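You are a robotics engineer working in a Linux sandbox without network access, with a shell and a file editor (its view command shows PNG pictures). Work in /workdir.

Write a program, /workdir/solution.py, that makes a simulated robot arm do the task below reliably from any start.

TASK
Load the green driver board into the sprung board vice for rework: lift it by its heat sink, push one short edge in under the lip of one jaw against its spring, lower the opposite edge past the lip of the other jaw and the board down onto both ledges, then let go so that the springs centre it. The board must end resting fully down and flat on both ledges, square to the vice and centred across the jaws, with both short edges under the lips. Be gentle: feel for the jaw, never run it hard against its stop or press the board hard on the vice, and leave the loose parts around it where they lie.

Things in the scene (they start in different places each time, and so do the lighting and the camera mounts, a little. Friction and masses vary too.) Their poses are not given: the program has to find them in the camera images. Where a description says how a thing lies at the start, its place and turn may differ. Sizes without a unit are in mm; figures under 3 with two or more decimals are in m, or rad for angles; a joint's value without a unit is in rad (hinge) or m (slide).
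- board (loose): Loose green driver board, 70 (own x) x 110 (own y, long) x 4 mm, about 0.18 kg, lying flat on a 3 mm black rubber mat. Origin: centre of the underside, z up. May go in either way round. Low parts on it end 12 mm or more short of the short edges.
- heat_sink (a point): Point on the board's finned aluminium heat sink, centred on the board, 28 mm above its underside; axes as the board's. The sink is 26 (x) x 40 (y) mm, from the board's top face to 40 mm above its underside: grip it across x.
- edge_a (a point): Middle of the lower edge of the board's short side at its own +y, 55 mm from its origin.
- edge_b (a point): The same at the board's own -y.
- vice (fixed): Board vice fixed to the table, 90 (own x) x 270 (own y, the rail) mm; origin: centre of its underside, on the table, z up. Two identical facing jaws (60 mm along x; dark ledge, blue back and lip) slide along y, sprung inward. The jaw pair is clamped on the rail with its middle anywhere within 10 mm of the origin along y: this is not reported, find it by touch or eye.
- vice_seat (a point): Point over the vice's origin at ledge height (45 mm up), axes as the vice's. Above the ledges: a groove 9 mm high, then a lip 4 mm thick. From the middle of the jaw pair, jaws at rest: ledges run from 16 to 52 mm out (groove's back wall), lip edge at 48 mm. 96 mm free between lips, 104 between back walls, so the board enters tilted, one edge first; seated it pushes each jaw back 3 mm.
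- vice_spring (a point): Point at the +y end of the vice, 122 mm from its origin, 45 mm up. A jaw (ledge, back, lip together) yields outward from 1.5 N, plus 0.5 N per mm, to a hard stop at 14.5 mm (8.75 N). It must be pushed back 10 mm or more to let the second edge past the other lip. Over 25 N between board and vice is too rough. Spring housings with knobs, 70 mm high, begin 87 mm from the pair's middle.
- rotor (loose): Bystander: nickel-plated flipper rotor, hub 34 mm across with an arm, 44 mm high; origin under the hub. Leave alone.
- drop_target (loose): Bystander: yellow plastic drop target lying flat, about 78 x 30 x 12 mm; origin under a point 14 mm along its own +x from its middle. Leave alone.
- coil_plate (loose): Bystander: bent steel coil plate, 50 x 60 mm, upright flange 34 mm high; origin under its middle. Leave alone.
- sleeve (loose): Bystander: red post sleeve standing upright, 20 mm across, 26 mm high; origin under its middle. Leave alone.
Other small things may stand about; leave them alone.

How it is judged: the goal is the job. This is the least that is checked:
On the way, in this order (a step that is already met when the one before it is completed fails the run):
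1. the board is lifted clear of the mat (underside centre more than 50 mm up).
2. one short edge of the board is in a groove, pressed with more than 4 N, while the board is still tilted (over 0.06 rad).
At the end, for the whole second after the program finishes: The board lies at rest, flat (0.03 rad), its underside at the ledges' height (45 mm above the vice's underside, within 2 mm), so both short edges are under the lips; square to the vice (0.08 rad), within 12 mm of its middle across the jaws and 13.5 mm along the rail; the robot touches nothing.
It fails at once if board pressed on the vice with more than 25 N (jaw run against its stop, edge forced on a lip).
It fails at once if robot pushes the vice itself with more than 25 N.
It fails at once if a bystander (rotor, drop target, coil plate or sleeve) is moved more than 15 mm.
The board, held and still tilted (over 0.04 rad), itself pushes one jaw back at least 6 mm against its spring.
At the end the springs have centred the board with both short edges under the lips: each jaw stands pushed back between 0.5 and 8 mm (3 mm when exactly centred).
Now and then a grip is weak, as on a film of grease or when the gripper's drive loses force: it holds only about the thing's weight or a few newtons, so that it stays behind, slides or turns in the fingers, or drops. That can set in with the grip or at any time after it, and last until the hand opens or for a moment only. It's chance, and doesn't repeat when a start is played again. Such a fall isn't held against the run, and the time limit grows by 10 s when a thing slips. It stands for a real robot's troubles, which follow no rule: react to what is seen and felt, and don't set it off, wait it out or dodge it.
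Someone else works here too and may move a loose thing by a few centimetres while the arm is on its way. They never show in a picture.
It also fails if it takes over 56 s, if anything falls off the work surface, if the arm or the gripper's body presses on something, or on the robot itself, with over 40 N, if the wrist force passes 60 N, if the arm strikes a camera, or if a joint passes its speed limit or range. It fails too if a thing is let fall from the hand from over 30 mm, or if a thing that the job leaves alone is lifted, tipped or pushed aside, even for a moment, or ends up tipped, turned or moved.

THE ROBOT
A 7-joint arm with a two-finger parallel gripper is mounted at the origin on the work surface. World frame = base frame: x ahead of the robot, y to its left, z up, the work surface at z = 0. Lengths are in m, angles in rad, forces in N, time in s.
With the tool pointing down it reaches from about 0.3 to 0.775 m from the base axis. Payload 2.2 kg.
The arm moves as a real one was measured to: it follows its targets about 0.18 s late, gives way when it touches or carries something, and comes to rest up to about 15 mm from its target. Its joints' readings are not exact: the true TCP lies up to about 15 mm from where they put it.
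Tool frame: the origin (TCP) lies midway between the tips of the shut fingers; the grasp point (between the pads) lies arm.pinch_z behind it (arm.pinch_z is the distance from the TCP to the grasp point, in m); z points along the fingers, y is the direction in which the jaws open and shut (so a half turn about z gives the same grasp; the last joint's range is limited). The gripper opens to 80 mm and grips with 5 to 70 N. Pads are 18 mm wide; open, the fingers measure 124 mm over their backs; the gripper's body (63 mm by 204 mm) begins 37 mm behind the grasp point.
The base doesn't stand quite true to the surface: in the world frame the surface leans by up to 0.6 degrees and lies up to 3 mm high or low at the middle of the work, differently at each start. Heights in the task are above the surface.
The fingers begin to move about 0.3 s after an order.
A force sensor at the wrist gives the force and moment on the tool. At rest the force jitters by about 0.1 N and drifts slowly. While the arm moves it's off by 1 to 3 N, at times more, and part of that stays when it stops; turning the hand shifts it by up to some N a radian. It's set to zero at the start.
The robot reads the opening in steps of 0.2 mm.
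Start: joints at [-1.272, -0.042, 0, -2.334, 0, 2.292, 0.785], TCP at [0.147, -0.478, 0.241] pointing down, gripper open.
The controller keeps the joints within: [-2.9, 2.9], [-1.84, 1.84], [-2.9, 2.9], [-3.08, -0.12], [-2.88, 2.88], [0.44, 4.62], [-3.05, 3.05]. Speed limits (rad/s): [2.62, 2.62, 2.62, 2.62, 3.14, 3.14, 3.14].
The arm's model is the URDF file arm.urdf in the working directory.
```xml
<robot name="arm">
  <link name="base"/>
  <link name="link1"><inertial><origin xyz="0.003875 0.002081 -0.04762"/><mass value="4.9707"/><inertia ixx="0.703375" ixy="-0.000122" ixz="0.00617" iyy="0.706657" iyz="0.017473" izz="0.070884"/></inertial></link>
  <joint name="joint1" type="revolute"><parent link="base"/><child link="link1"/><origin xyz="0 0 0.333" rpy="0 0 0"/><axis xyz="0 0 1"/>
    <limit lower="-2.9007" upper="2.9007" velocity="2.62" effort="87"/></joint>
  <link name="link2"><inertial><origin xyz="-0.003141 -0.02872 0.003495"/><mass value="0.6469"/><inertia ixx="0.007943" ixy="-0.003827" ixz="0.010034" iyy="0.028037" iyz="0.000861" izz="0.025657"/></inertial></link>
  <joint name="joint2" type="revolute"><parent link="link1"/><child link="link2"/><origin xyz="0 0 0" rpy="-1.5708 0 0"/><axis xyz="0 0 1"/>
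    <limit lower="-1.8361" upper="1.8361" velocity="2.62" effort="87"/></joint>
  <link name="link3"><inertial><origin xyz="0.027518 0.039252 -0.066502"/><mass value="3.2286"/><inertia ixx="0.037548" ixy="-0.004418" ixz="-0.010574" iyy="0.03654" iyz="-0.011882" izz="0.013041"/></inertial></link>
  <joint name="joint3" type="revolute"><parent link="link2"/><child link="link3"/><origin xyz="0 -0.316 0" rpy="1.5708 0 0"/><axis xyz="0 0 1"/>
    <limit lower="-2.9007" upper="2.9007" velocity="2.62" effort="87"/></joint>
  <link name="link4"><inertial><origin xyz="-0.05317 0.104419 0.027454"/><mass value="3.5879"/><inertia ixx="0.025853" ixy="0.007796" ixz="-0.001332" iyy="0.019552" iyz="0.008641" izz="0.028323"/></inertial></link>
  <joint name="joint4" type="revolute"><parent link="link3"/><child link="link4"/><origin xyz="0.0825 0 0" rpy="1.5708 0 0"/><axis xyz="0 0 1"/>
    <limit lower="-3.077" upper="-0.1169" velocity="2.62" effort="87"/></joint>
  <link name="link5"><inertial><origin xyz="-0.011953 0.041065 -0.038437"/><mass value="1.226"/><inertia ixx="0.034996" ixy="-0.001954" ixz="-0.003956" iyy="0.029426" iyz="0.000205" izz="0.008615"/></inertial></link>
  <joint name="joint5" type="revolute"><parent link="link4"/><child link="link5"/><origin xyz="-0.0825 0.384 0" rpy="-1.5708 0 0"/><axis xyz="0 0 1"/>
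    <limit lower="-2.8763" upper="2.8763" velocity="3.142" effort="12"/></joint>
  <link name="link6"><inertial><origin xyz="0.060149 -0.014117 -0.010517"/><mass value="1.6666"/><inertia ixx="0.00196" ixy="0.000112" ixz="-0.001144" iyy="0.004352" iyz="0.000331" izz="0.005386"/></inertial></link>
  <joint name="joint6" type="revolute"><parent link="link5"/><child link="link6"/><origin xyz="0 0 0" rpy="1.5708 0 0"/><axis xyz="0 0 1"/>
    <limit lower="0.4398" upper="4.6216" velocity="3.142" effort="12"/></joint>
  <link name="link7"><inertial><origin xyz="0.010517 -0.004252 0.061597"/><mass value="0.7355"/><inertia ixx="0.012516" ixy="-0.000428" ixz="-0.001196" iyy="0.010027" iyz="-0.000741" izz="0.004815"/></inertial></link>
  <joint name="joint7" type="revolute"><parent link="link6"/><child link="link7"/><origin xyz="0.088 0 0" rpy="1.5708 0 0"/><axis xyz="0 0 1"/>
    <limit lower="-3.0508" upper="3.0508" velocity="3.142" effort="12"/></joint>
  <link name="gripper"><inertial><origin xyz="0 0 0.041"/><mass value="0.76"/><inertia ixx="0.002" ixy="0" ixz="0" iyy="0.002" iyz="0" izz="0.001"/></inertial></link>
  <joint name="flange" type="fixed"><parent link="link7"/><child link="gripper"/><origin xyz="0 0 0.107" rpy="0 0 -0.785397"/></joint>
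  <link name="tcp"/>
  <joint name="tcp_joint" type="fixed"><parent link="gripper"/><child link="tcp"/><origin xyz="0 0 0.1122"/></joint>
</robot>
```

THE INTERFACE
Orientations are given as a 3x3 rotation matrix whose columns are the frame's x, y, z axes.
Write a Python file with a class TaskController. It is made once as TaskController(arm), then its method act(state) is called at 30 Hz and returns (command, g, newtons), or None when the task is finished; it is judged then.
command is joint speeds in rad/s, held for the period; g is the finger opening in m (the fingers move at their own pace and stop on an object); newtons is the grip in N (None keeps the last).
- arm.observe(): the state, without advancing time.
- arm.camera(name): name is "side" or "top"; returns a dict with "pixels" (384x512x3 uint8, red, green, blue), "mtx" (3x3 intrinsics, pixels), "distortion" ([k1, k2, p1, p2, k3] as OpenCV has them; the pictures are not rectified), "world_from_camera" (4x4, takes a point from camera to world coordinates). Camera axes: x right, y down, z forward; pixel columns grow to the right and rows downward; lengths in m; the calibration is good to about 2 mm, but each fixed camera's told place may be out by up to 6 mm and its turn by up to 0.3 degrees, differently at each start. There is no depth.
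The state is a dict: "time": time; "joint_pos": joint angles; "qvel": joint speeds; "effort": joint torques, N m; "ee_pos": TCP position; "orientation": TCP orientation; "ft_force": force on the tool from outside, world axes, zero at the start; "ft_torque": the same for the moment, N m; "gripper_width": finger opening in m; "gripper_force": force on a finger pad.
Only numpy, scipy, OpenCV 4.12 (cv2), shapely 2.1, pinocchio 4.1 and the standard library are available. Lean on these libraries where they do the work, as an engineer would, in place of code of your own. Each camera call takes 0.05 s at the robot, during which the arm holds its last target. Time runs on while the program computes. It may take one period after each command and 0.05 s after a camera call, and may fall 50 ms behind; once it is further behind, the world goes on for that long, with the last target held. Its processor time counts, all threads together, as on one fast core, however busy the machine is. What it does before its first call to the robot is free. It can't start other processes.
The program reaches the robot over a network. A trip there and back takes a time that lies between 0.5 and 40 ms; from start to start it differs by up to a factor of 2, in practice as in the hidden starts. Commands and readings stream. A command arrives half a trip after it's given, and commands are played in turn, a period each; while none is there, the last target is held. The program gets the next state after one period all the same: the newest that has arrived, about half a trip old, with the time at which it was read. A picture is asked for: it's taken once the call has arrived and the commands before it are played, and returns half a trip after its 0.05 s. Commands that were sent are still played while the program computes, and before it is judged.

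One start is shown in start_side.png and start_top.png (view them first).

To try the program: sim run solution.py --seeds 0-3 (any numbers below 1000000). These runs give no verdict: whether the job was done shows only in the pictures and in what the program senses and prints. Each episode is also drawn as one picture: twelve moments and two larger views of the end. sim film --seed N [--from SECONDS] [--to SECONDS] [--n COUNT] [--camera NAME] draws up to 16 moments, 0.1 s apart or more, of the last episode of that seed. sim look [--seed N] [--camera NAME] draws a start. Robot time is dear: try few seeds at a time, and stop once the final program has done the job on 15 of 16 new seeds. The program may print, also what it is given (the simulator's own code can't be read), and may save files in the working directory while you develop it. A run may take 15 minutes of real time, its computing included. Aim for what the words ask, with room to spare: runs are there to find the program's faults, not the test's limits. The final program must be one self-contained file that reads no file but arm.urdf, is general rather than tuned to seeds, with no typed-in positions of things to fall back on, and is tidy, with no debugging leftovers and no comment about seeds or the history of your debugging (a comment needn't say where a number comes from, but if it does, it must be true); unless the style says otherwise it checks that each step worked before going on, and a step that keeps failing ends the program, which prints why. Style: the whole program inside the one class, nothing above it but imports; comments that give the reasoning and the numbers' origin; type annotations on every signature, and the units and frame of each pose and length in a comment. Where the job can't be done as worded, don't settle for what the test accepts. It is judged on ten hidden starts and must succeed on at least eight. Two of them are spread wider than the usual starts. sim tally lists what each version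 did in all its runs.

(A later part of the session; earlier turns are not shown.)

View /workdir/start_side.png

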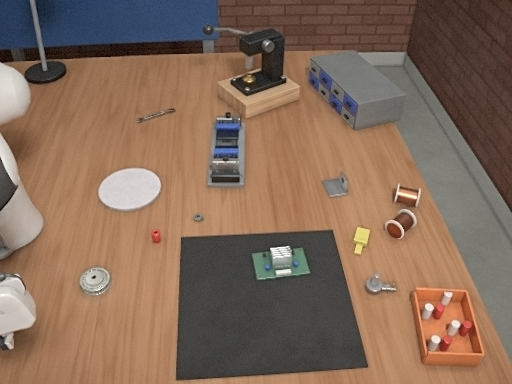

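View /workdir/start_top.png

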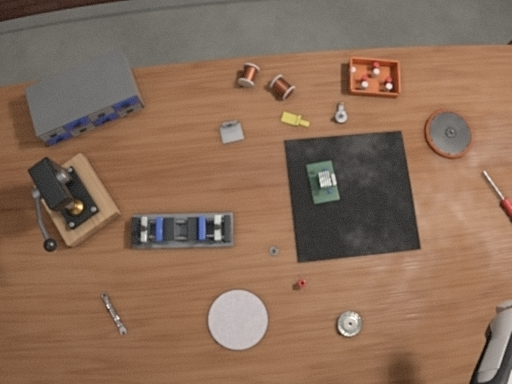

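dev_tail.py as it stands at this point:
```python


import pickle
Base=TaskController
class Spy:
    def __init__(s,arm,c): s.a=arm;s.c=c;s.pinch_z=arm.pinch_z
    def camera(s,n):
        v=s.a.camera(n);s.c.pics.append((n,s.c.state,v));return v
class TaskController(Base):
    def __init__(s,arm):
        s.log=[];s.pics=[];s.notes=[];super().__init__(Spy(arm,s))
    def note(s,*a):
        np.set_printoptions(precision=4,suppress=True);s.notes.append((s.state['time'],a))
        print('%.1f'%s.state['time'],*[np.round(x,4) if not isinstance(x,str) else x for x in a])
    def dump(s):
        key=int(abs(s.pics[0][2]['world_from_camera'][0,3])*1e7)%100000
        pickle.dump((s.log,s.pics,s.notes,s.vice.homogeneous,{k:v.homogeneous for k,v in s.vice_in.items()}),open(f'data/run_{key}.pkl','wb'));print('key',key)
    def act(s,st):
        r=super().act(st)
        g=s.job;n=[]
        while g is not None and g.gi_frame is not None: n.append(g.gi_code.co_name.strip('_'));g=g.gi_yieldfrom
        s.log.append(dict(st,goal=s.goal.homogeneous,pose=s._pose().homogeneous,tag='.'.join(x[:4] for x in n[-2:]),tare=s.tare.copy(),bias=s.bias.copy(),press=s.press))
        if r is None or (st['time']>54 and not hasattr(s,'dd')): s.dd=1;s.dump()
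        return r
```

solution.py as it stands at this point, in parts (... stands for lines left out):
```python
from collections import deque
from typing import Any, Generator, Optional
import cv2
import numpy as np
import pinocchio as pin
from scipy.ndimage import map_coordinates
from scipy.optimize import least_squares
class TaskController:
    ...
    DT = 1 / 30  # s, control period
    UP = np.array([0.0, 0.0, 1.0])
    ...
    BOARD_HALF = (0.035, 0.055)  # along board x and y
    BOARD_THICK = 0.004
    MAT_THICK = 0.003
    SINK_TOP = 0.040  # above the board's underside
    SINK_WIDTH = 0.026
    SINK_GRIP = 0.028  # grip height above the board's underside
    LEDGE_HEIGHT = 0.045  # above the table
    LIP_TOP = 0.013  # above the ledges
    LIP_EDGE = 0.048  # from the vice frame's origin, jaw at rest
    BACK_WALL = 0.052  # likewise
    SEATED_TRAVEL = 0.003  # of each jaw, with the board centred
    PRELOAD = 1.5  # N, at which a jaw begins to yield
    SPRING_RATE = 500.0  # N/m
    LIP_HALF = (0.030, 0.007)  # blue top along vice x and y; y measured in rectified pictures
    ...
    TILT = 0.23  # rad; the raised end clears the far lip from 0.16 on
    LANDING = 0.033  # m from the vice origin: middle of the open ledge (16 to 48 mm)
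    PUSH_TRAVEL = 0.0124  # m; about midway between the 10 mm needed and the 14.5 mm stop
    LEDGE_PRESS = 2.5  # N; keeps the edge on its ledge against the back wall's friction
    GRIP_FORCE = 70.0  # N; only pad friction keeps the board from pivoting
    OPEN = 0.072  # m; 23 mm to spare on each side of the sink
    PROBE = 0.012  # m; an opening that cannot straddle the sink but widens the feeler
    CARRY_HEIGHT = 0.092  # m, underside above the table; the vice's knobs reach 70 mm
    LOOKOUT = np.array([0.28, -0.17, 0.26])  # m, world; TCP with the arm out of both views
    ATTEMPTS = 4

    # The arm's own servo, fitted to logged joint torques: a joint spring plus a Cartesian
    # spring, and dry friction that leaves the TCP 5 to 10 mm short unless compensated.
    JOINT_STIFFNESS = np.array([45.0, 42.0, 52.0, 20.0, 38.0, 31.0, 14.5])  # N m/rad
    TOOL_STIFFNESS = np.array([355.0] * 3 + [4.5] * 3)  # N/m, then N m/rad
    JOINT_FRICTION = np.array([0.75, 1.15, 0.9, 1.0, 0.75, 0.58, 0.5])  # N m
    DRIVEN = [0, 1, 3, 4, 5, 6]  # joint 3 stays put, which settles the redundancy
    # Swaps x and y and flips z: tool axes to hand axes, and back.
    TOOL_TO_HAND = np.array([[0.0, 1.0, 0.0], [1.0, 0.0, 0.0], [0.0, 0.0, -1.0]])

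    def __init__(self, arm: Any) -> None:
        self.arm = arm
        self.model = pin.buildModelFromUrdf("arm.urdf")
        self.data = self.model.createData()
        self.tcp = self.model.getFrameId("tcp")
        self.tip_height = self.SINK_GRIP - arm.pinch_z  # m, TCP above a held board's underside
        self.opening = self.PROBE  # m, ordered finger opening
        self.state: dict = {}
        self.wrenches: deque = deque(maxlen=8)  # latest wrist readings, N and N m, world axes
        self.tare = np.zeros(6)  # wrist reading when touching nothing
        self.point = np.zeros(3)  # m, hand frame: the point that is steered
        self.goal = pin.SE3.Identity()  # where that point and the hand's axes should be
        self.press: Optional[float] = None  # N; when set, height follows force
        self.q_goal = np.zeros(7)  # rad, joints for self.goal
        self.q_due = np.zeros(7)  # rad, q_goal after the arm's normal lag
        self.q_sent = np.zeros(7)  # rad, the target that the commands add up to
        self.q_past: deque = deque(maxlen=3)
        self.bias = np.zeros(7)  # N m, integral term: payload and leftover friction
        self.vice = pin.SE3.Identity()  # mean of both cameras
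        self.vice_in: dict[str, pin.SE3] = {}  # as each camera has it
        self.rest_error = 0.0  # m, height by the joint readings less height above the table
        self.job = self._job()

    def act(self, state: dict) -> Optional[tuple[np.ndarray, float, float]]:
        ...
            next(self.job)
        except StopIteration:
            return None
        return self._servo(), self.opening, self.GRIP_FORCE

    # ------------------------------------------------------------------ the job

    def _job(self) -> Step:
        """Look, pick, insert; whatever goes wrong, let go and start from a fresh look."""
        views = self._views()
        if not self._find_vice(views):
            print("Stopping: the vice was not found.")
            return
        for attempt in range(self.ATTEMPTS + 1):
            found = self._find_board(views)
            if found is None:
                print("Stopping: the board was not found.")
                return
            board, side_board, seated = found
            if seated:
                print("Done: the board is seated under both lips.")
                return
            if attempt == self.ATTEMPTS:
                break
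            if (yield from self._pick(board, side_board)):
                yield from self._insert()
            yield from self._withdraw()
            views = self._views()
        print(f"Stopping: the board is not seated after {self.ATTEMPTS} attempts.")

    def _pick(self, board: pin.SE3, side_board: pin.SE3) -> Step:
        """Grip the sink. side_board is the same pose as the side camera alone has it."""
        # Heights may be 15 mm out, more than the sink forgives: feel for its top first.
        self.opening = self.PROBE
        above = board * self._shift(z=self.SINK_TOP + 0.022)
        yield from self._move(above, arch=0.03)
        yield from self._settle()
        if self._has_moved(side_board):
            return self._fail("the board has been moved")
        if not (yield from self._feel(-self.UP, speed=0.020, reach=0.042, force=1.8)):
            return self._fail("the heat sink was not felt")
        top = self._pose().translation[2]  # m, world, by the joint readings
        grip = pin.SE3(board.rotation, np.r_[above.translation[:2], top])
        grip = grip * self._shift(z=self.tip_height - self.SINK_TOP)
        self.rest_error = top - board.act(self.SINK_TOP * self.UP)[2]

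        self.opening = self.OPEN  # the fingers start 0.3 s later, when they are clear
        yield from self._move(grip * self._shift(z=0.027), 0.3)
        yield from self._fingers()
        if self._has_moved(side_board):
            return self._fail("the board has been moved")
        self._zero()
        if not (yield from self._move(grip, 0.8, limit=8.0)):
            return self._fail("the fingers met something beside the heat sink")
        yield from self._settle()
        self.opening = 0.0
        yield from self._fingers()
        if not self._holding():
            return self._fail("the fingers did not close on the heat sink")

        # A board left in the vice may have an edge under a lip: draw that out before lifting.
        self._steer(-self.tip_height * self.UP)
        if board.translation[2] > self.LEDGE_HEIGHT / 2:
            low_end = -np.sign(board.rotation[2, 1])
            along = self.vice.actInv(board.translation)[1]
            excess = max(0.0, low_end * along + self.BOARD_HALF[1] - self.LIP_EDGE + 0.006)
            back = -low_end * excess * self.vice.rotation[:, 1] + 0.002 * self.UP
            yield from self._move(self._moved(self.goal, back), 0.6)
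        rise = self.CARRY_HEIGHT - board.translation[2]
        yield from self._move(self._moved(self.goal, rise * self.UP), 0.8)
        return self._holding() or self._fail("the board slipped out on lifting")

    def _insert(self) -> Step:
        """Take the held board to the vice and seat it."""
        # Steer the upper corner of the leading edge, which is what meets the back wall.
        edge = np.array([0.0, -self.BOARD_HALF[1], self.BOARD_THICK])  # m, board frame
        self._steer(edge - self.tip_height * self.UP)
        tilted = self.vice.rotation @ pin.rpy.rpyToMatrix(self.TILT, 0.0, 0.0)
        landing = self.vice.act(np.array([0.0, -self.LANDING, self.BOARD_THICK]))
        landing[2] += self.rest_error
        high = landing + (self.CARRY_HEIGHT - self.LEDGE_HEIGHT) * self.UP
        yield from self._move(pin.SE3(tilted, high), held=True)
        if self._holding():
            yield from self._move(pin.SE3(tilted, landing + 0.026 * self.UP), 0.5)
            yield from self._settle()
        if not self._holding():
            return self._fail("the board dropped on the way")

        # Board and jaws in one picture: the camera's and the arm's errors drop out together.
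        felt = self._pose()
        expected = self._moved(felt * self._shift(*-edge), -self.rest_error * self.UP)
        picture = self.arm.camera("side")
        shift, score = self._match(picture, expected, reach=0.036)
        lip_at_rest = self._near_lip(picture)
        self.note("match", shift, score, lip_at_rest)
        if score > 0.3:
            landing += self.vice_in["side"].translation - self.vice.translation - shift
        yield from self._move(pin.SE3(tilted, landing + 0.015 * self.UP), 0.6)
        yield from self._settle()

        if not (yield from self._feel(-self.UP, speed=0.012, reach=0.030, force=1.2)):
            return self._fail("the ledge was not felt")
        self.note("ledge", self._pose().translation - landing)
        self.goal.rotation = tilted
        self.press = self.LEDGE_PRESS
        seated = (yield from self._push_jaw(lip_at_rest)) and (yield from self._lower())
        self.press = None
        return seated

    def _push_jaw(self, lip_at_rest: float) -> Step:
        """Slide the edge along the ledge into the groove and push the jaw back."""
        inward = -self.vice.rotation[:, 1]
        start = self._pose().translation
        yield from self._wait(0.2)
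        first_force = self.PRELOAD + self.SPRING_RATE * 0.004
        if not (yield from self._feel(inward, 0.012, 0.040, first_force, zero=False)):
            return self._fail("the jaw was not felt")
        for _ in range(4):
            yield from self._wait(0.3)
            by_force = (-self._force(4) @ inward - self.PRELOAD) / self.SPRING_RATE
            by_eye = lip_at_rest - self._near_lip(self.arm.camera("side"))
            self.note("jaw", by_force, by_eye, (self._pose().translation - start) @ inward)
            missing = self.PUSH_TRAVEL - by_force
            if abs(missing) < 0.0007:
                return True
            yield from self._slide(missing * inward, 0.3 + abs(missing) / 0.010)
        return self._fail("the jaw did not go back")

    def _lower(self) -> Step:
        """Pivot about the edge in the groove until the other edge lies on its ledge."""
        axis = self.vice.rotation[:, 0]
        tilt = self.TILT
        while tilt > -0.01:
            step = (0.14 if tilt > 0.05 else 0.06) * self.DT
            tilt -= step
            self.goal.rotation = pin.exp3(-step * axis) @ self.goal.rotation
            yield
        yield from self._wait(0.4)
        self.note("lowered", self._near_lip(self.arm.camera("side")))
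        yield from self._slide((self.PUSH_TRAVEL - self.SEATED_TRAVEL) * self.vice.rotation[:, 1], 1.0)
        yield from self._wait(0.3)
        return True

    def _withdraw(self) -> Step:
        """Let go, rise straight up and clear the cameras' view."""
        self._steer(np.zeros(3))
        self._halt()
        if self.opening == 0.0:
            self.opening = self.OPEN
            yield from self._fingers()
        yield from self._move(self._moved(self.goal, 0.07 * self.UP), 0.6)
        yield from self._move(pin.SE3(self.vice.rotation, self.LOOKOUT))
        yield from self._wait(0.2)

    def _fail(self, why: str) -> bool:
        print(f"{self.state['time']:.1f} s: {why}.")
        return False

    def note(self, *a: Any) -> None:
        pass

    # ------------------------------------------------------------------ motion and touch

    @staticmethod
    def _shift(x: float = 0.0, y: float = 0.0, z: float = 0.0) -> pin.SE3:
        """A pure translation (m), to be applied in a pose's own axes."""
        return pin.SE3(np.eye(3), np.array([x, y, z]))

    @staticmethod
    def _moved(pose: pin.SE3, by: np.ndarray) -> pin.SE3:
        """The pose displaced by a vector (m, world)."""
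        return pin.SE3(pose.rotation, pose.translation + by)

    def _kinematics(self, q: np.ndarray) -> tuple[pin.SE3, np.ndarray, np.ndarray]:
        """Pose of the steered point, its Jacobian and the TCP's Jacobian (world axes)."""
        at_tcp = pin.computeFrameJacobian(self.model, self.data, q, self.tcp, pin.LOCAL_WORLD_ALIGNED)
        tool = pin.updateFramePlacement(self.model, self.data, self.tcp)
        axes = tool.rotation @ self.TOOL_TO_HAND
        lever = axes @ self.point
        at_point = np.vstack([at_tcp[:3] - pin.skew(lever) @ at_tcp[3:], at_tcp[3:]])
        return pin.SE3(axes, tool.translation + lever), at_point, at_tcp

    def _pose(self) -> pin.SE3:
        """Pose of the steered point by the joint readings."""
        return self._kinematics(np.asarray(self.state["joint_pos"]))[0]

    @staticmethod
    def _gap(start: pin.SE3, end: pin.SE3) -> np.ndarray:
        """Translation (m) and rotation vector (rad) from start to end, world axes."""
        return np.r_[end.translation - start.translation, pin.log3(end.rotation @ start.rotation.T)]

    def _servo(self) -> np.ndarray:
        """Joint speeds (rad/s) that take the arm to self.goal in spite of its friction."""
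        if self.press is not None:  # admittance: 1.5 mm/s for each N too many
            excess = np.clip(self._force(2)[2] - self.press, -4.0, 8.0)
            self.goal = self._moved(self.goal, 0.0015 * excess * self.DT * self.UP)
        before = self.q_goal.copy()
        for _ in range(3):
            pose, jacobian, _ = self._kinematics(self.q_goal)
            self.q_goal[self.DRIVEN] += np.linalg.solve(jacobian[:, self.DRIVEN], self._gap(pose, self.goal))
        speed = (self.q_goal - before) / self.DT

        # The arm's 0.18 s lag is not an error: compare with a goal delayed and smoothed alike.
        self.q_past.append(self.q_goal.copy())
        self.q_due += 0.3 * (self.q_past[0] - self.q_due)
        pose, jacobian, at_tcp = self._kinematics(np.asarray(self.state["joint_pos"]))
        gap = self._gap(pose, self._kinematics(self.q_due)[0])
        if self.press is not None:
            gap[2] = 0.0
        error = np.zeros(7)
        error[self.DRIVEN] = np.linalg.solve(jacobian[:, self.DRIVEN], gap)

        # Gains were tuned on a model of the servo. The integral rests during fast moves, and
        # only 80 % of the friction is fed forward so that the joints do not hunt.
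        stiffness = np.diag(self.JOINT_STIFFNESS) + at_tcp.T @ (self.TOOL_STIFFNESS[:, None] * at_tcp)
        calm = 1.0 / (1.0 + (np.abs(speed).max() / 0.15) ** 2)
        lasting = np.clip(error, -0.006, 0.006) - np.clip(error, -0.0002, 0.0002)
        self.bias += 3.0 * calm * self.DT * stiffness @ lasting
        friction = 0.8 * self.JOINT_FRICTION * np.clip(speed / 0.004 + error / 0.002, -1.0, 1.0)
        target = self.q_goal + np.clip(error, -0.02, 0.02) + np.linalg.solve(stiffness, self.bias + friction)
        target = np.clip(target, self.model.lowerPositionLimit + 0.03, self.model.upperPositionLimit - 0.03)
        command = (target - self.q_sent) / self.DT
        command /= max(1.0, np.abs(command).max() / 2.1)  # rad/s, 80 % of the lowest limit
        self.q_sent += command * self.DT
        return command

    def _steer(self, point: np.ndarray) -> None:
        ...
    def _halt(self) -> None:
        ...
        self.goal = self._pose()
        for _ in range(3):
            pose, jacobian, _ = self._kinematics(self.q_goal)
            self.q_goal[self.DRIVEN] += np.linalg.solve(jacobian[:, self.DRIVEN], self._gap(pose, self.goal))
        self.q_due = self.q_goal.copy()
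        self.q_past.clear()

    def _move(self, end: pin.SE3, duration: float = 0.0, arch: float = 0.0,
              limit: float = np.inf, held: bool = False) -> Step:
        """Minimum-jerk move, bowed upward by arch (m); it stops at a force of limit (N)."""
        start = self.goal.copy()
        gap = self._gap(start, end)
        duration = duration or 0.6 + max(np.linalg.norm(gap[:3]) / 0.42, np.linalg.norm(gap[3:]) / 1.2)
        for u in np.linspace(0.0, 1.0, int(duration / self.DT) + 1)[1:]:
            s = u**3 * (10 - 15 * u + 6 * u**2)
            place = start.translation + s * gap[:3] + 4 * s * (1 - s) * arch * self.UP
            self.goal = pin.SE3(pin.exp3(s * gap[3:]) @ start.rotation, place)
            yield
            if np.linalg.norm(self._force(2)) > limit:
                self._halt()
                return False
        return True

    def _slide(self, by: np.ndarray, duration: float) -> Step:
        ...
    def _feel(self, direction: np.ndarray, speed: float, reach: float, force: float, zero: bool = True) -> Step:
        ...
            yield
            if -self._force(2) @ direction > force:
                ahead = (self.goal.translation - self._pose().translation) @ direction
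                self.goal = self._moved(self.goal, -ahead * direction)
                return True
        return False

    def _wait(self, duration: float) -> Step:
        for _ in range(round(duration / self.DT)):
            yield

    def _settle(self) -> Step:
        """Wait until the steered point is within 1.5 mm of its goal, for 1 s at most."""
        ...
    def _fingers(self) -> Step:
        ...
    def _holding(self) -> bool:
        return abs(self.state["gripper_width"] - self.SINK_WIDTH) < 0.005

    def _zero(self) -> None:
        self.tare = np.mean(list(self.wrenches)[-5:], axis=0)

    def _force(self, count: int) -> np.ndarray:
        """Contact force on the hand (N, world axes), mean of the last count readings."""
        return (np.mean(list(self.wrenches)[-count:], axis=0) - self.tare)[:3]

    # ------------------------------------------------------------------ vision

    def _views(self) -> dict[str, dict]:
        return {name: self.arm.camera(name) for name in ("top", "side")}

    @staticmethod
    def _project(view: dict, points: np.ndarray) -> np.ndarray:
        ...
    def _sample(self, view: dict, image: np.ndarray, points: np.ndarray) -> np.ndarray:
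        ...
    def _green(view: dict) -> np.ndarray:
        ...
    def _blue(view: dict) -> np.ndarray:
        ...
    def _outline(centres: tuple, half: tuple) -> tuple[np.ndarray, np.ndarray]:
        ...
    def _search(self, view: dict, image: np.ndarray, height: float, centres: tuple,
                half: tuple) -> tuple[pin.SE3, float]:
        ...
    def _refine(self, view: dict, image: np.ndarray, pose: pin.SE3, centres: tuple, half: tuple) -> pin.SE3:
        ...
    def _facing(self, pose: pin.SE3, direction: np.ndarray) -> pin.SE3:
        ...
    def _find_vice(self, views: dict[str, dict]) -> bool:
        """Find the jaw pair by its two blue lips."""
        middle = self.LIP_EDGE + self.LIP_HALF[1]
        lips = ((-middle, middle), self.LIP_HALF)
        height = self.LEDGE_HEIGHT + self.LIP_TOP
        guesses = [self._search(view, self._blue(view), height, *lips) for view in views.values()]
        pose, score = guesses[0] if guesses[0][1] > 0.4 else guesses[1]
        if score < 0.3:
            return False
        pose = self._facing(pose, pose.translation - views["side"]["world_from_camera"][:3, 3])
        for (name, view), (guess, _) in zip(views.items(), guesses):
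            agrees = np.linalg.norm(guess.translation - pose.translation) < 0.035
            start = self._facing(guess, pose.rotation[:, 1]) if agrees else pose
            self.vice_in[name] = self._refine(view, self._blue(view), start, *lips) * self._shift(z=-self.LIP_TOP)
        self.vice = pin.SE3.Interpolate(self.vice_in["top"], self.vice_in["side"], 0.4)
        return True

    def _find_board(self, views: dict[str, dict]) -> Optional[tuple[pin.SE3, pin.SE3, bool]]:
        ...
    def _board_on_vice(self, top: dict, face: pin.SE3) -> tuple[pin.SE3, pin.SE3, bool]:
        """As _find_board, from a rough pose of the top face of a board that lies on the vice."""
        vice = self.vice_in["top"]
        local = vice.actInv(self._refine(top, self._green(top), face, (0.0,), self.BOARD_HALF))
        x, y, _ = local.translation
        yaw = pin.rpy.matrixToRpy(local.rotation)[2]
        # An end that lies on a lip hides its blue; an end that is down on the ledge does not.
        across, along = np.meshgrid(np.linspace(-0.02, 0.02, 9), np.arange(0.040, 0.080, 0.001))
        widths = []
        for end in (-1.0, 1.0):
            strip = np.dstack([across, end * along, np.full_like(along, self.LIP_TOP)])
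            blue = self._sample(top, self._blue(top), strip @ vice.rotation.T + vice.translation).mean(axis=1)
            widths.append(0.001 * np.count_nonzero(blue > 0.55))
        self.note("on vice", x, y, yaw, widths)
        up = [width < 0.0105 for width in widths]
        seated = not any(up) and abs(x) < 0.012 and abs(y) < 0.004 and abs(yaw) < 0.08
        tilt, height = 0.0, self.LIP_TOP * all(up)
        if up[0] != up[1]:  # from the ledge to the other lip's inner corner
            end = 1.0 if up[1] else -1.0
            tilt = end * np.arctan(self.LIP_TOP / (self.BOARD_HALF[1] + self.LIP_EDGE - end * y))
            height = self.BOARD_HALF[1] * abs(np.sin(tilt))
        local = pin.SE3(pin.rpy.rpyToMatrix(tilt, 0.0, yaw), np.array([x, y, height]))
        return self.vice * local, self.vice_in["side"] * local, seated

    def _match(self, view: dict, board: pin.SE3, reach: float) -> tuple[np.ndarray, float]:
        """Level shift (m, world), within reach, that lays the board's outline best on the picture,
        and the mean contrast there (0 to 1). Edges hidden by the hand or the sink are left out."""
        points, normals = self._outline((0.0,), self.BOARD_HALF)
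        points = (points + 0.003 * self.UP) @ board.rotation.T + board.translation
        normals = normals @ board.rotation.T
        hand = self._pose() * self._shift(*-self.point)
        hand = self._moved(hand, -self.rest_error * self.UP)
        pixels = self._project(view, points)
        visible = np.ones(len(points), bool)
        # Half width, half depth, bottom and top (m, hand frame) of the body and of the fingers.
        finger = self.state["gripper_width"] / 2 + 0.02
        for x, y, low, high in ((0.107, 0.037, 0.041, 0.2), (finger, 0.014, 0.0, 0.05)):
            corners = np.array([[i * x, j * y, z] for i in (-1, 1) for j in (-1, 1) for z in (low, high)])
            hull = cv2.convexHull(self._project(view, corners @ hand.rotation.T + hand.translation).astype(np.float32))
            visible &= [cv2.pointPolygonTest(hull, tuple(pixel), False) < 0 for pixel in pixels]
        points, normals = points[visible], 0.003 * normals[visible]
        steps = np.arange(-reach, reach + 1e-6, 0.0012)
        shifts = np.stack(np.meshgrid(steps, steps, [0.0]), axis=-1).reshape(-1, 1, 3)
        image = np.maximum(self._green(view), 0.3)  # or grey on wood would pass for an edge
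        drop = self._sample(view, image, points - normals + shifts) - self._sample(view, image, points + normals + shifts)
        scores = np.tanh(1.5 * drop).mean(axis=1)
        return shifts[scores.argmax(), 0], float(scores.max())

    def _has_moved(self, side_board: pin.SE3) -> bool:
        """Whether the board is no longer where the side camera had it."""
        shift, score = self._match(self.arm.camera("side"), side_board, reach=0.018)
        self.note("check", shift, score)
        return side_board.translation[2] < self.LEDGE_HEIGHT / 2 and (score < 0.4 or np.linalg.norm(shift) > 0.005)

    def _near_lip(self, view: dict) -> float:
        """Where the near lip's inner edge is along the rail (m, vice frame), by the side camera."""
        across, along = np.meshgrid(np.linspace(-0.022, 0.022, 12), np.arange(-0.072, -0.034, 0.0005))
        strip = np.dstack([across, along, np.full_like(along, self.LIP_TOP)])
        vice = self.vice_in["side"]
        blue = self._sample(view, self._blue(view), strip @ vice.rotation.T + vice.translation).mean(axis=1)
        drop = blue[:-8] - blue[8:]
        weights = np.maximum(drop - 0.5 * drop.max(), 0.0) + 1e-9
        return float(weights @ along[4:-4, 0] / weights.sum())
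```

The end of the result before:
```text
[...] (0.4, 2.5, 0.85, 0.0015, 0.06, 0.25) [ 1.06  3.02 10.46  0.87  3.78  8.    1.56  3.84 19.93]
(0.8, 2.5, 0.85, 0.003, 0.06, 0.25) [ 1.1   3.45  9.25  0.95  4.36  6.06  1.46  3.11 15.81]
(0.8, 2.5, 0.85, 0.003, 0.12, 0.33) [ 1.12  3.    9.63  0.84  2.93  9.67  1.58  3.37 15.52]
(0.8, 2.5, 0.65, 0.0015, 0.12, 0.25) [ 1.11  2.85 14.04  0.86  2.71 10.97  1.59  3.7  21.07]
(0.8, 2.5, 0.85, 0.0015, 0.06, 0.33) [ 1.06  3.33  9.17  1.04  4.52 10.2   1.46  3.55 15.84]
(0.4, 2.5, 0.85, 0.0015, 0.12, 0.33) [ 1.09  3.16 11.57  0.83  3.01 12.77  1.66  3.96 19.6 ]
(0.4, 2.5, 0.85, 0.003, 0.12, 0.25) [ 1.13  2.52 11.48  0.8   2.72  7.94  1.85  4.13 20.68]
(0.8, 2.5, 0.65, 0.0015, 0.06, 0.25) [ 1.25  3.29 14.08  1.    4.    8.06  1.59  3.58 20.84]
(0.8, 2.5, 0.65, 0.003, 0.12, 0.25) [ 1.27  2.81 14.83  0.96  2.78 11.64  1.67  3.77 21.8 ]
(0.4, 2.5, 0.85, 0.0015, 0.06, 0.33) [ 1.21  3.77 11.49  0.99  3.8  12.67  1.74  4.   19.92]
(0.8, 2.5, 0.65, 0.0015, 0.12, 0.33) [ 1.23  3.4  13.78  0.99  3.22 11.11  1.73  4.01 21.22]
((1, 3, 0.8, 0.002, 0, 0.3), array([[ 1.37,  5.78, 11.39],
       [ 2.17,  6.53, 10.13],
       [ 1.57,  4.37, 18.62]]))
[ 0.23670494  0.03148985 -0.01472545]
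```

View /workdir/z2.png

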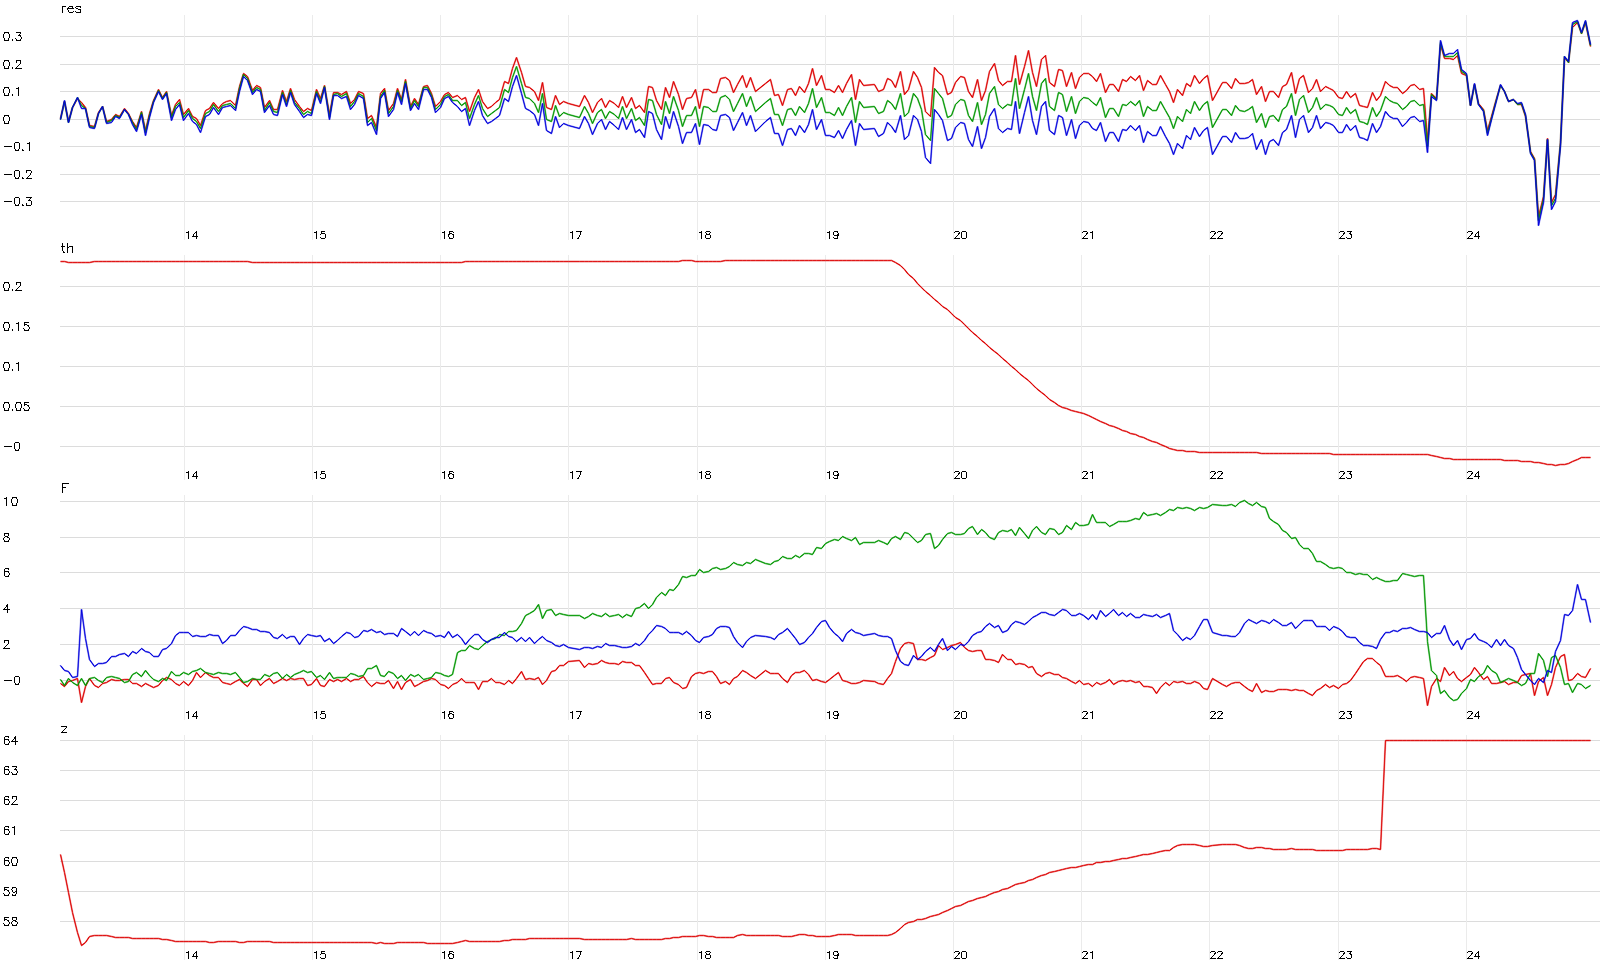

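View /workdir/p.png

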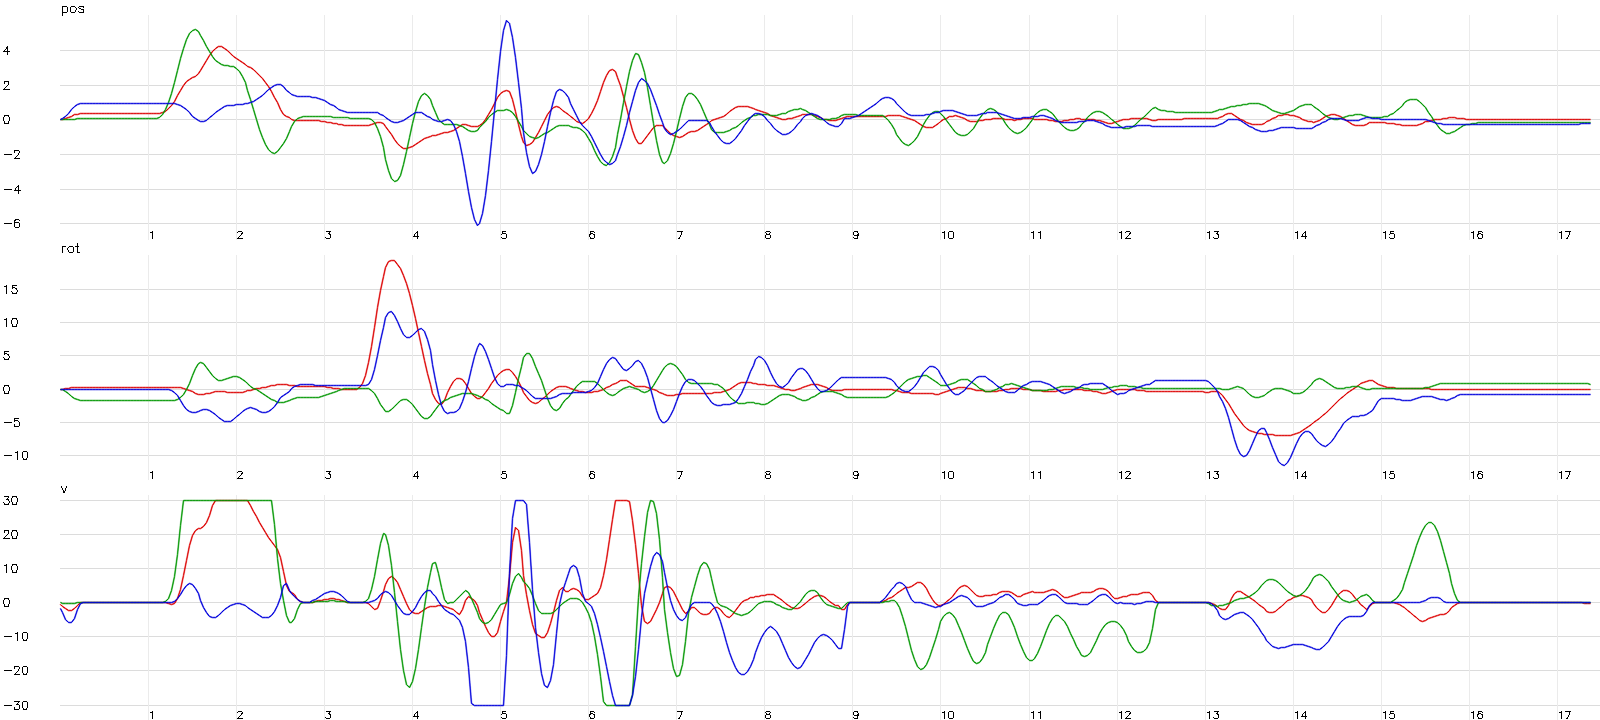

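```bash
cd /workdir; python3 - <<'E'
s=open('solution.py').read()
def between(a,b,new):
    global s
    i=s.index(a);j=s.index(b,i);s=s[:i]+new+s[j:]
def rep(a,b):
    global s
    assert s.count(a)==1,a;s=s.replace(a,b)
between("    def _job(self)","    def _fail(",'''    def _job(self) -> Step:
        """Look, grip, insert; whatever goes wrong, let go and start from a fresh look."""
        views = self._views()
        if not self._find_vice(views):
            print("Stopping: the vice was not found.")
            return
        for attempt in range(self.ATTEMPTS + 1):
            found = self._find_board(views)
            if found is None:
                print("Stopping: the board was not found.")
                return
            board, side_board, seated = found
            across = self.vice.actInv(board.translation)[0]  # m, off the jaws' middle
            if seated and abs(across) < self.OFF_CENTRE:
                print(f"Done: the board is under both lips, {1e3 * abs(across):.0f} mm off centre.")
                return
            if attempt == self.ATTEMPTS:
                break
            if (yield from self._grip(board, side_board)):
                if seated:  # it cannot be lifted, but it slides along the grooves
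                    yield from self._move(self._moved(self.goal, -across * self.vice.rotation[:, 0]), 1.5)
                    yield from self._settle()
                elif (yield from self._lift(board)):
                    yield from self._insert()
            yield from self._withdraw()
            views = self._views()
        print(f"Stopping: the board is not in place after {self.ATTEMPTS} attempts.")

    def _grip(self, board: pin.SE3, side_board: pin.SE3) -> Step:
        """Grip the sink. side_board is the same pose as the side camera alone has it."""
        # Heights may be 15 mm out, more than the sink forgives: feel for its top first.
        self.opening = self.PROBE
        above = board * self._shift(z=self.SINK_TOP + 0.024)
        if not (yield from self._move(above, arch=0.04)):
            return self._fail("the hand met something on its way to the board")
        yield from self._settle()
        if self._has_moved(side_board):
            return self._fail("the board has been moved")
        if not (yield from self._feel(-board.rotation[:, 2], speed=0.018, reach=0.044, force=1.8)):
            return self._fail("the heat sink was not felt")
        descent = above.translation[2] - self._pose().translation[2]
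        top = above * self._shift(z=-descent / board.rotation[2, 2])
        self.height_error = 0.024 - descent

        self.opening = self.OPEN  # the fingers start 0.3 s later, when they are clear
        yield from self._move(top * self._shift(z=0.006), 0.4)
        yield from self._fingers()
        if self._has_moved(side_board):
            return self._fail("the board has been moved")
        if not (yield from self._move(top * self._shift(z=self.tip_height - self.SINK_TOP), 0.9, limit=6.0)):
            return self._fail("the fingers met something beside the heat sink")
        yield from self._settle()
        self.opening = 0.0
        yield from self._fingers()
        if abs(self.state["gripper_width"] - self.SINK_WIDTH) > 0.005:
            return self._fail("the fingers did not close on the heat sink")
        return True

    def _lift(self, board: pin.SE3) -> Step:
        """Raise the gripped board from its pose to the carrying height."""
        if self._on_vice(board):  # an edge may be under a lip: draw it out first
            low_end = -np.sign(board.rotation[2, 1])
            reach = low_end * self.vice.actInv(board.translation)[1] + self.BOARD_HALF[1]
            back = -low_end * max(0.0, reach - self.LIP_EDGE + 0.005) * self.vice.rotation[:, 1]
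            freed = yield from self._move(self._moved(self.goal, back + 0.002 * self.UP), 0.8, limit=8.0)
            if not (freed and (yield from self._move(self._moved(self.goal, 0.014 * self.UP), 1.0, limit=6.0))):
                return self._fail("the board is caught in the vice")
        height = self.goal.translation[2] - self.tip_height - self.height_error
        yield from self._move(self._moved(self.goal, (self.CARRY_HEIGHT - height) * self.UP), 0.9, limit=np.inf)
        return self._holding() or self._fail("the board slipped out on lifting")

    def _insert(self) -> Step:
        """Take the held board to the vice and seat it."""
        if not (yield from self._land_edge()):
            return False
        self.press = np.array([self.PRELOAD + self.SPRING_RATE * self.PUSH_TRAVEL, self.LEDGE_PRESS])
        lowered = (yield from self._push_jaw()) and (yield from self._lower())
        # Let the spring back gently: the far jaw takes over its force near the centred place.
        self.press[0] = 0.0
        for _ in range(60):
            yield
            if self._force(3) @ self.vice.rotation[:, 1] < 2.0 or not self._holding():
                break
        self.note("eased", self.lip_at_rest - self._near_lip(self.arm.camera("side")))
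        self.press = None
        return lowered

    def _land_edge(self) -> Step:
        """Tilt the board and set its leading edge on the near ledge, short of the lip."""
        # Steer the upper corner of that edge, which is what meets the groove's back wall.
        edge = np.array([0.0, -self.BOARD_HALF[1], self.BOARD_THICK])  # m, board frame
        self._steer(edge - self.tip_height * self.UP)
        tilted = self.vice.rotation @ pin.rpy.rpyToMatrix(self.TILT, 0.0, 0.0)
        landing = self.vice.act(np.array([0.0, -self.LANDING, self.BOARD_THICK]))
        landing[2] += self.height_error
        high = landing + (self.CARRY_HEIGHT - self.LEDGE_HEIGHT) * self.UP
        clear = yield from self._move(pin.SE3(tilted, high))
        if clear and self._holding():
            clear = yield from self._move(pin.SE3(tilted, landing + 0.028 * self.UP), 0.9, limit=6.0)
            yield from self._settle()
        if not self._holding():
            return self._fail("the board dropped on the way")
        if not clear:
            return self._fail("the board met something above the vice")

        # Board and jaws in one camera: its errors and the arm's drop out together.
        expected = self._moved(self._pose() * self._shift(*-edge), -self.height_error * self.UP)
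        view = self.arm.camera("side")
        shift, score = self._match(view, self._green_in_shade(view), expected, reach=0.036)
        self.lip_at_rest = self._near_lip(view)
        self.note("match", shift, score, self.lip_at_rest)
        if score > 0.25:
            landing += self.vice_in["side"].translation - self.vice.translation - shift
        else:
            self._fail("the held board was not seen clearly, going by touch alone")
        yield from self._move(pin.SE3(tilted, landing + 0.018 * self.UP), 0.8, limit=6.0)
        yield from self._settle()
        yield from self._wait(0.15)  # a quiet reading: the whole insertion rests on this zero
        if not (yield from self._feel(-self.UP, speed=0.012, reach=0.034, force=1.3)):
            return self._fail("the ledge was not felt")
        self.note("ledge", self._pose().translation - landing, self.height_error)
        return True

    def _push_jaw(self) -> Step:
        """Let the force control slide the edge into the groove and push the jaw back."""
        rail = self.vice.rotation[:, 1]
        start = self._pose().translation
        reach = self.BACK_WALL - self.LANDING + self.PUSH_TRAVEL + 0.018  # m, with room for error
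        steady = 0
        for _ in range(int(8.0 / self.DT)):
            yield
            gone = self._pose().translation - start
            if -gone @ rail > reach or gone[2] < -0.006 or not self._holding():
                return self._fail("the jaw was not felt, or the board slid in the fingers")
            # A skew board touches with one corner, and would need 0.6 mm more travel for each
            # 0.01 rad: turn it with the moment (beyond 0.04 N m of noise) until it lies flush.
            twist = self._moment(3) @ self.goal.rotation[:, 2]
            turn = 0.15 * np.clip(twist - np.clip(twist, -0.04, 0.04), -0.2, 0.2) * self.DT
            self.goal.rotation = pin.exp3(turn * self.UP) @ self.goal.rotation
            steady = steady + 1 if abs(self._force(4) @ rail - self.press[0]) < 0.35 else 0
            if steady < 6:
                continue
            # The force sensor's zero can shift, so check the jaw's travel in the picture.
            missing = self.PUSH_TRAVEL - (self.lip_at_rest - self._near_lip(self.arm.camera("side")))
            self.note("jaw", self.PUSH_TRAVEL - missing, self._force(6) @ rail, -gone @ rail, pin.rpy.matrixToRpy(self.vice.rotation.T @ self.goal.rotation)[2])
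            if abs(missing) < 0.0011:
                return True
            if abs(missing) > 0.007:
                return self._fail("something other than the jaw stopped the board")
            self.press[0] += 0.8 * self.SPRING_RATE * missing
            steady = 0
        return self._fail("the jaw did not stay pushed back")

    def _lower(self) -> Step:
        """Pivot about the edge in the groove until the other edge lies on its ledge."""
        axis = self.vice.rotation[:, 0]
        for _ in range(2):
            usual = None
            while True:
                tilt = np.arcsin(self._pose().rotation[2, 1])
                # Only a support under the raised end has a moment about the leading edge.
                moment = self._moment(3) @ axis + self.HAND_MOMENT * tilt
                usual = moment if usual is None else usual + 0.02 * (moment - usual)
                if moment - usual > 0.18:  # N m: 1.6 N at the far edge
                    break
                if tilt < -0.2 or not self._holding():
                    return self._fail("the far ledge was not felt")
                rate = 0.12 if tilt > 0.045 else 0.06  # rad/s
                self.goal.rotation = pin.exp3(-rate * self.DT * axis) @ self.goal.rotation
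                yield
            self.goal.rotation = self._pose().rotation
            self.note("landed", tilt, self.lip_at_rest - self._near_lip(self.arm.camera("side")))
            if tilt < 0.07:  # the far lip's top is met at 0.12 rad, its ledge at 0
                return True
            self._fail("the far edge came down on the lip")
            self.press[0] += self.SPRING_RATE * 0.0012
            for _ in range(24):
                self.goal.rotation = pin.exp3(0.05 * self.DT * axis) @ self.goal.rotation
                yield
        return False

    def _withdraw(self) -> Step:
        """Let go, rise straight up and clear the cameras' view."""
        self._steer(np.zeros(3))
        self._halt()
        if self.opening == 0.0:
            self.opening = self.OPEN
            yield from self._fingers()
        yield from self._move(self._moved(self.goal, 0.07 * self.UP), 0.7, limit=np.inf)
        yield from self._move(pin.SE3(self.vice.rotation, self.LOOKOUT), limit=np.inf)
        yield from self._wait(0.2)

''')
between("        if self.press is not None:  # admittance","        before =",'''        if self.press is not None:
            # Admittance, in m/s for each N too many: quicker on the soft spring than on the ledge.
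            rail = self.vice.rotation[:, 1]
            force = self._force(2)
            yielding = np.clip(0.0035 * (force @ rail - self.press[0]), -0.012, 0.012) * rail
            yielding += np.clip(0.0015 * (force[2] - self.press[1]), -0.006, 0.012) * self.UP
            self.goal = self._moved(self.goal, yielding * self.DT)
''')
rep("        self.q_due += 0.3 * (self.q_past[0] - self.q_due)\n","        due_speed = 0.25 * (self.q_past[0] - self.q_due) / self.DT\n        self.q_due += due_speed * self.DT\n")
rep("self.bias += 3.0","self.bias += 2.5");rep("friction = 0.8 *","friction = 0.85 *");rep("only 80 %","only 85 %")
rep("        target = self.q_goal + np.clip(error, -0.02, 0.02) + np.linalg.solve(stiffness, self.bias + friction)\n",
"        target = self.q_goal + np.linalg.solve(stiffness, self.bias + friction)\n        target += np.clip(0.6 * error + 0.12 * (due_speed - self.state[\"qvel\"]), -0.02, 0.02)\n")
between("    def _move(self","    def _wait(",'''    def _move(self, end: pin.SE3, duration: float = 0.0, arch: float = 0.0, limit: float = 12.0) -> Step:
        """Minimum-jerk move, bowed upward by arch (m); it stops at a force of limit (N)."""
        start = self.goal.copy()
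        gap = self._gap(start, end)
        duration = duration or 0.7 + max(np.linalg.norm(gap[:3]) / 0.40, np.linalg.norm(gap[3:]) / 1.2)
        self._zero()
        for u in np.linspace(0.0, 1.0, int(duration / self.DT) + 1)[1:]:
            s = u**3 * (10 - 15 * u + 6 * u**2)
            place = start.translation + s * gap[:3] + 4 * s * (1 - s) * arch * self.UP
            self.goal = pin.SE3(pin.exp3(s * gap[3:]) @ start.rotation, place)
            yield
            if np.linalg.norm(self._force(3)) > limit:
                self._halt()
                return False
        return True

    def _feel(self, direction: np.ndarray, speed: float, reach: float, force: float) -> Step:
        """Creep along a world direction at speed (m/s), for reach (m) at most, until resisted."""
        self._zero()
        for _ in range(int(reach / speed / self.DT)):
            self.goal = self._moved(self.goal, speed * self.DT * direction)
            yield
            if -self._force(2) @ direction > force:
                ahead = (self.goal.translation - self._pose().translation) @ direction
                self.goal = self._moved(self.goal, -ahead * direction)
                return True
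        return False

''')
rep('return abs(self.state["gripper_width"] - self.SINK_WIDTH) < 0.005','return self.state["gripper_width"] > self.SINK_WIDTH - 0.008')
rep("list(self.wrenches)[-5:], axis=0)","self.wrenches, axis=0)")
rep("    # ------------------------------------------------------------------ vision",'''    def _moment(self, count: int) -> np.ndarray:
        """Likewise the moment about the steered point (N m, world axes)."""
        wrench = np.mean(list(self.wrenches)[-count:], axis=0) - self.tare
        lever = self._pose().rotation @ (self.point - self.SENSOR_HEIGHT * self.UP)
        return wrench[3:] - np.cross(lever, wrench[:3])

    # ------------------------------------------------------------------ vision''')
rep("    @staticmethod\n    def _blue(",'''    @staticmethod
    def _green_in_shade(view: dict) -> np.ndarray:
        """About 1 on the board however deep the hand's shadow; 0 on wood, grey and blue alike."""
        red, green, blue = cv2.split(view["pixels"].astype(np.float32))
        return np.maximum(green - np.maximum(red, blue), 0.0) / (0.2 * green + 3.0)

    @staticmethod
    def _blue(''')
rep("def _match(self, view: dict, board","def _match(self, view: dict, image: np.ndarray, board")
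rep("        image = np.maximum(self._green(view), 0.3)  # or grey on wood would pass for an edge\n","")
between('        shift, score = self._match(self.arm.camera("side"), side_board',"    def _near_lip",'''        if self._on_vice(side_board):  # the lips hide its outline
            return False
        view = self.arm.camera("side")
        shift, score = self._match(view, self._green(view), side_board, reach=0.018)
        self.note("check", shift, score)
        return score < 0.35 or np.linalg.norm(shift) > 0.005

    def _on_vice(self, board: pin.SE3) -> bool:
        return board.translation[2] > self.LEDGE_HEIGHT / 2

''')
rep("        self.vice = pin.SE3.Interpolate(",'''        # The side camera also sees the jaws' blue backs, which pull its fit toward it.
        self.vice_in["side"] *= self._shift(y=self._near_lip(views["side"]) + self.LIP_EDGE)
        self.vice = pin.SE3.Interpolate(''')
rep("seated = not any(up) and abs(x) < 0.012 and abs(y) < 0.004 and abs(yaw) < 0.08","seated = not any(up) and abs(y) < 0.005")
rep("        local = pin.SE3(pin.rpy.rpyToMatrix(tilt, 0.0, yaw), np.array([x, y, height]))\n",'''        local = pin.SE3(pin.rpy.rpyToMatrix(tilt, 0.0, yaw), np.array([x, y, height]))
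        face = self._refine(top, self._green(top), vice * local * self._shift(z=self.BOARD_THICK), (0.0,), self.BOARD_HALF)
        local = vice.actInv(face) * self._shift(z=-self.BOARD_THICK)
''')
s=s.replace("rest_error","height_error")
rep("self.press: Optional[float] = None  # N; when set, height follows force","self.press: Optional[np.ndarray] = None  # N, on the near jaw and down; set = force control\n        self.lip_at_rest = -self.LIP_EDGE  # m, vice y of the near lip's edge in the side view")
rep("CARRY_HEIGHT = 0.092","CARRY_HEIGHT = 0.105")
rep("    ATTEMPTS = 4\n","    OFF_CENTRE = 0.009  # m across the jaws, beyond which a seated board is slid back\n    ATTEMPTS = 4\n")
rep("    # Swaps x and y","    SENSOR_HEIGHT = 0.22  # m, hand z of the point that the wrist's moments refer to (measured)\n    HAND_MOMENT = 2.1  # N m per rad of tilt, from the weight of hand and board (measured)\n    # Swaps x and y")
open('solution.py','w').write(s)
E
sed -i 's/press=s.press/press=s.press,qs=s.q_sent.copy()/' dev_tail.py
cat solution.py dev_tail.py > dev.py; sim run dev.py --seeds 4-5
```

```text
seed 4: ran (26.57 s, 0.23 s of it while the program computed)
  peaks (forces smoothed over 0.04 s; joint_speed as a share of its limit): {'wrist_N': 8.92, 'joint_speed': 0.44}
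  printed:
    0.0 board 0.5969
    2.7 check [-0.0012  0.0012  0.    ] 0.6712
    4.5 check [-0.0012  0.0012  0.    ] 0.7101
    10.5 match [-0.0096  0.012   0.    ] 0.3172 -0.0484
    13.7 ledge [ 0.0002  0.0001 -0.0031] 0.0119
    17.4 jaw 0.0118 7.5539 0.0329 0.0106
    20.2 landed -0.0243 0.0129
    21.5 eased 0.0063
    25.1 board 0.6365
    25.1 on vice -0.0011 0.0003 0.0074 [0.015 0.017]
    Done: the board is under both lips, 0 mm off centre.
    key 66460
seed 5: ran (27.5 s, 0.23 s of it while the program computed)
  peaks (forces smoothed over 0.04 s; joint_speed as a share of its limit): {'wrist_N': 8.51, 'joint_speed': 0.45}
  printed:
    0.0 board 0.6831
    3.1 check [-0.      0.0012  0.    ] 0.6273
    5.2 check [-0.0012 -0.      0.    ] 0.5938
    11.2 match [-0.0144  0.0024  0.    ] 0.3834 -0.0482
    13.8 ledge [ 0.0002 -0.0006  0.0036] 0.0052
    18.2 jaw 0.0128 7.6435 0.0409 0.0056
    20.9 landed -0.0226 0.0139
    22.3 eased 0.0063
    26.0 board 0.6564
    26.0 on vice 0.0031 -0.0003 -0.0065 [0.018 0.02 ]
    Done: the board is under both lips, 5 mm off centre.
    key 69597
seed 4 drawn, picture: /workdir/pics/film_16_4.png
seed 5 drawn, picture: /workdir/pics/film_16_5.png
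2 run
```

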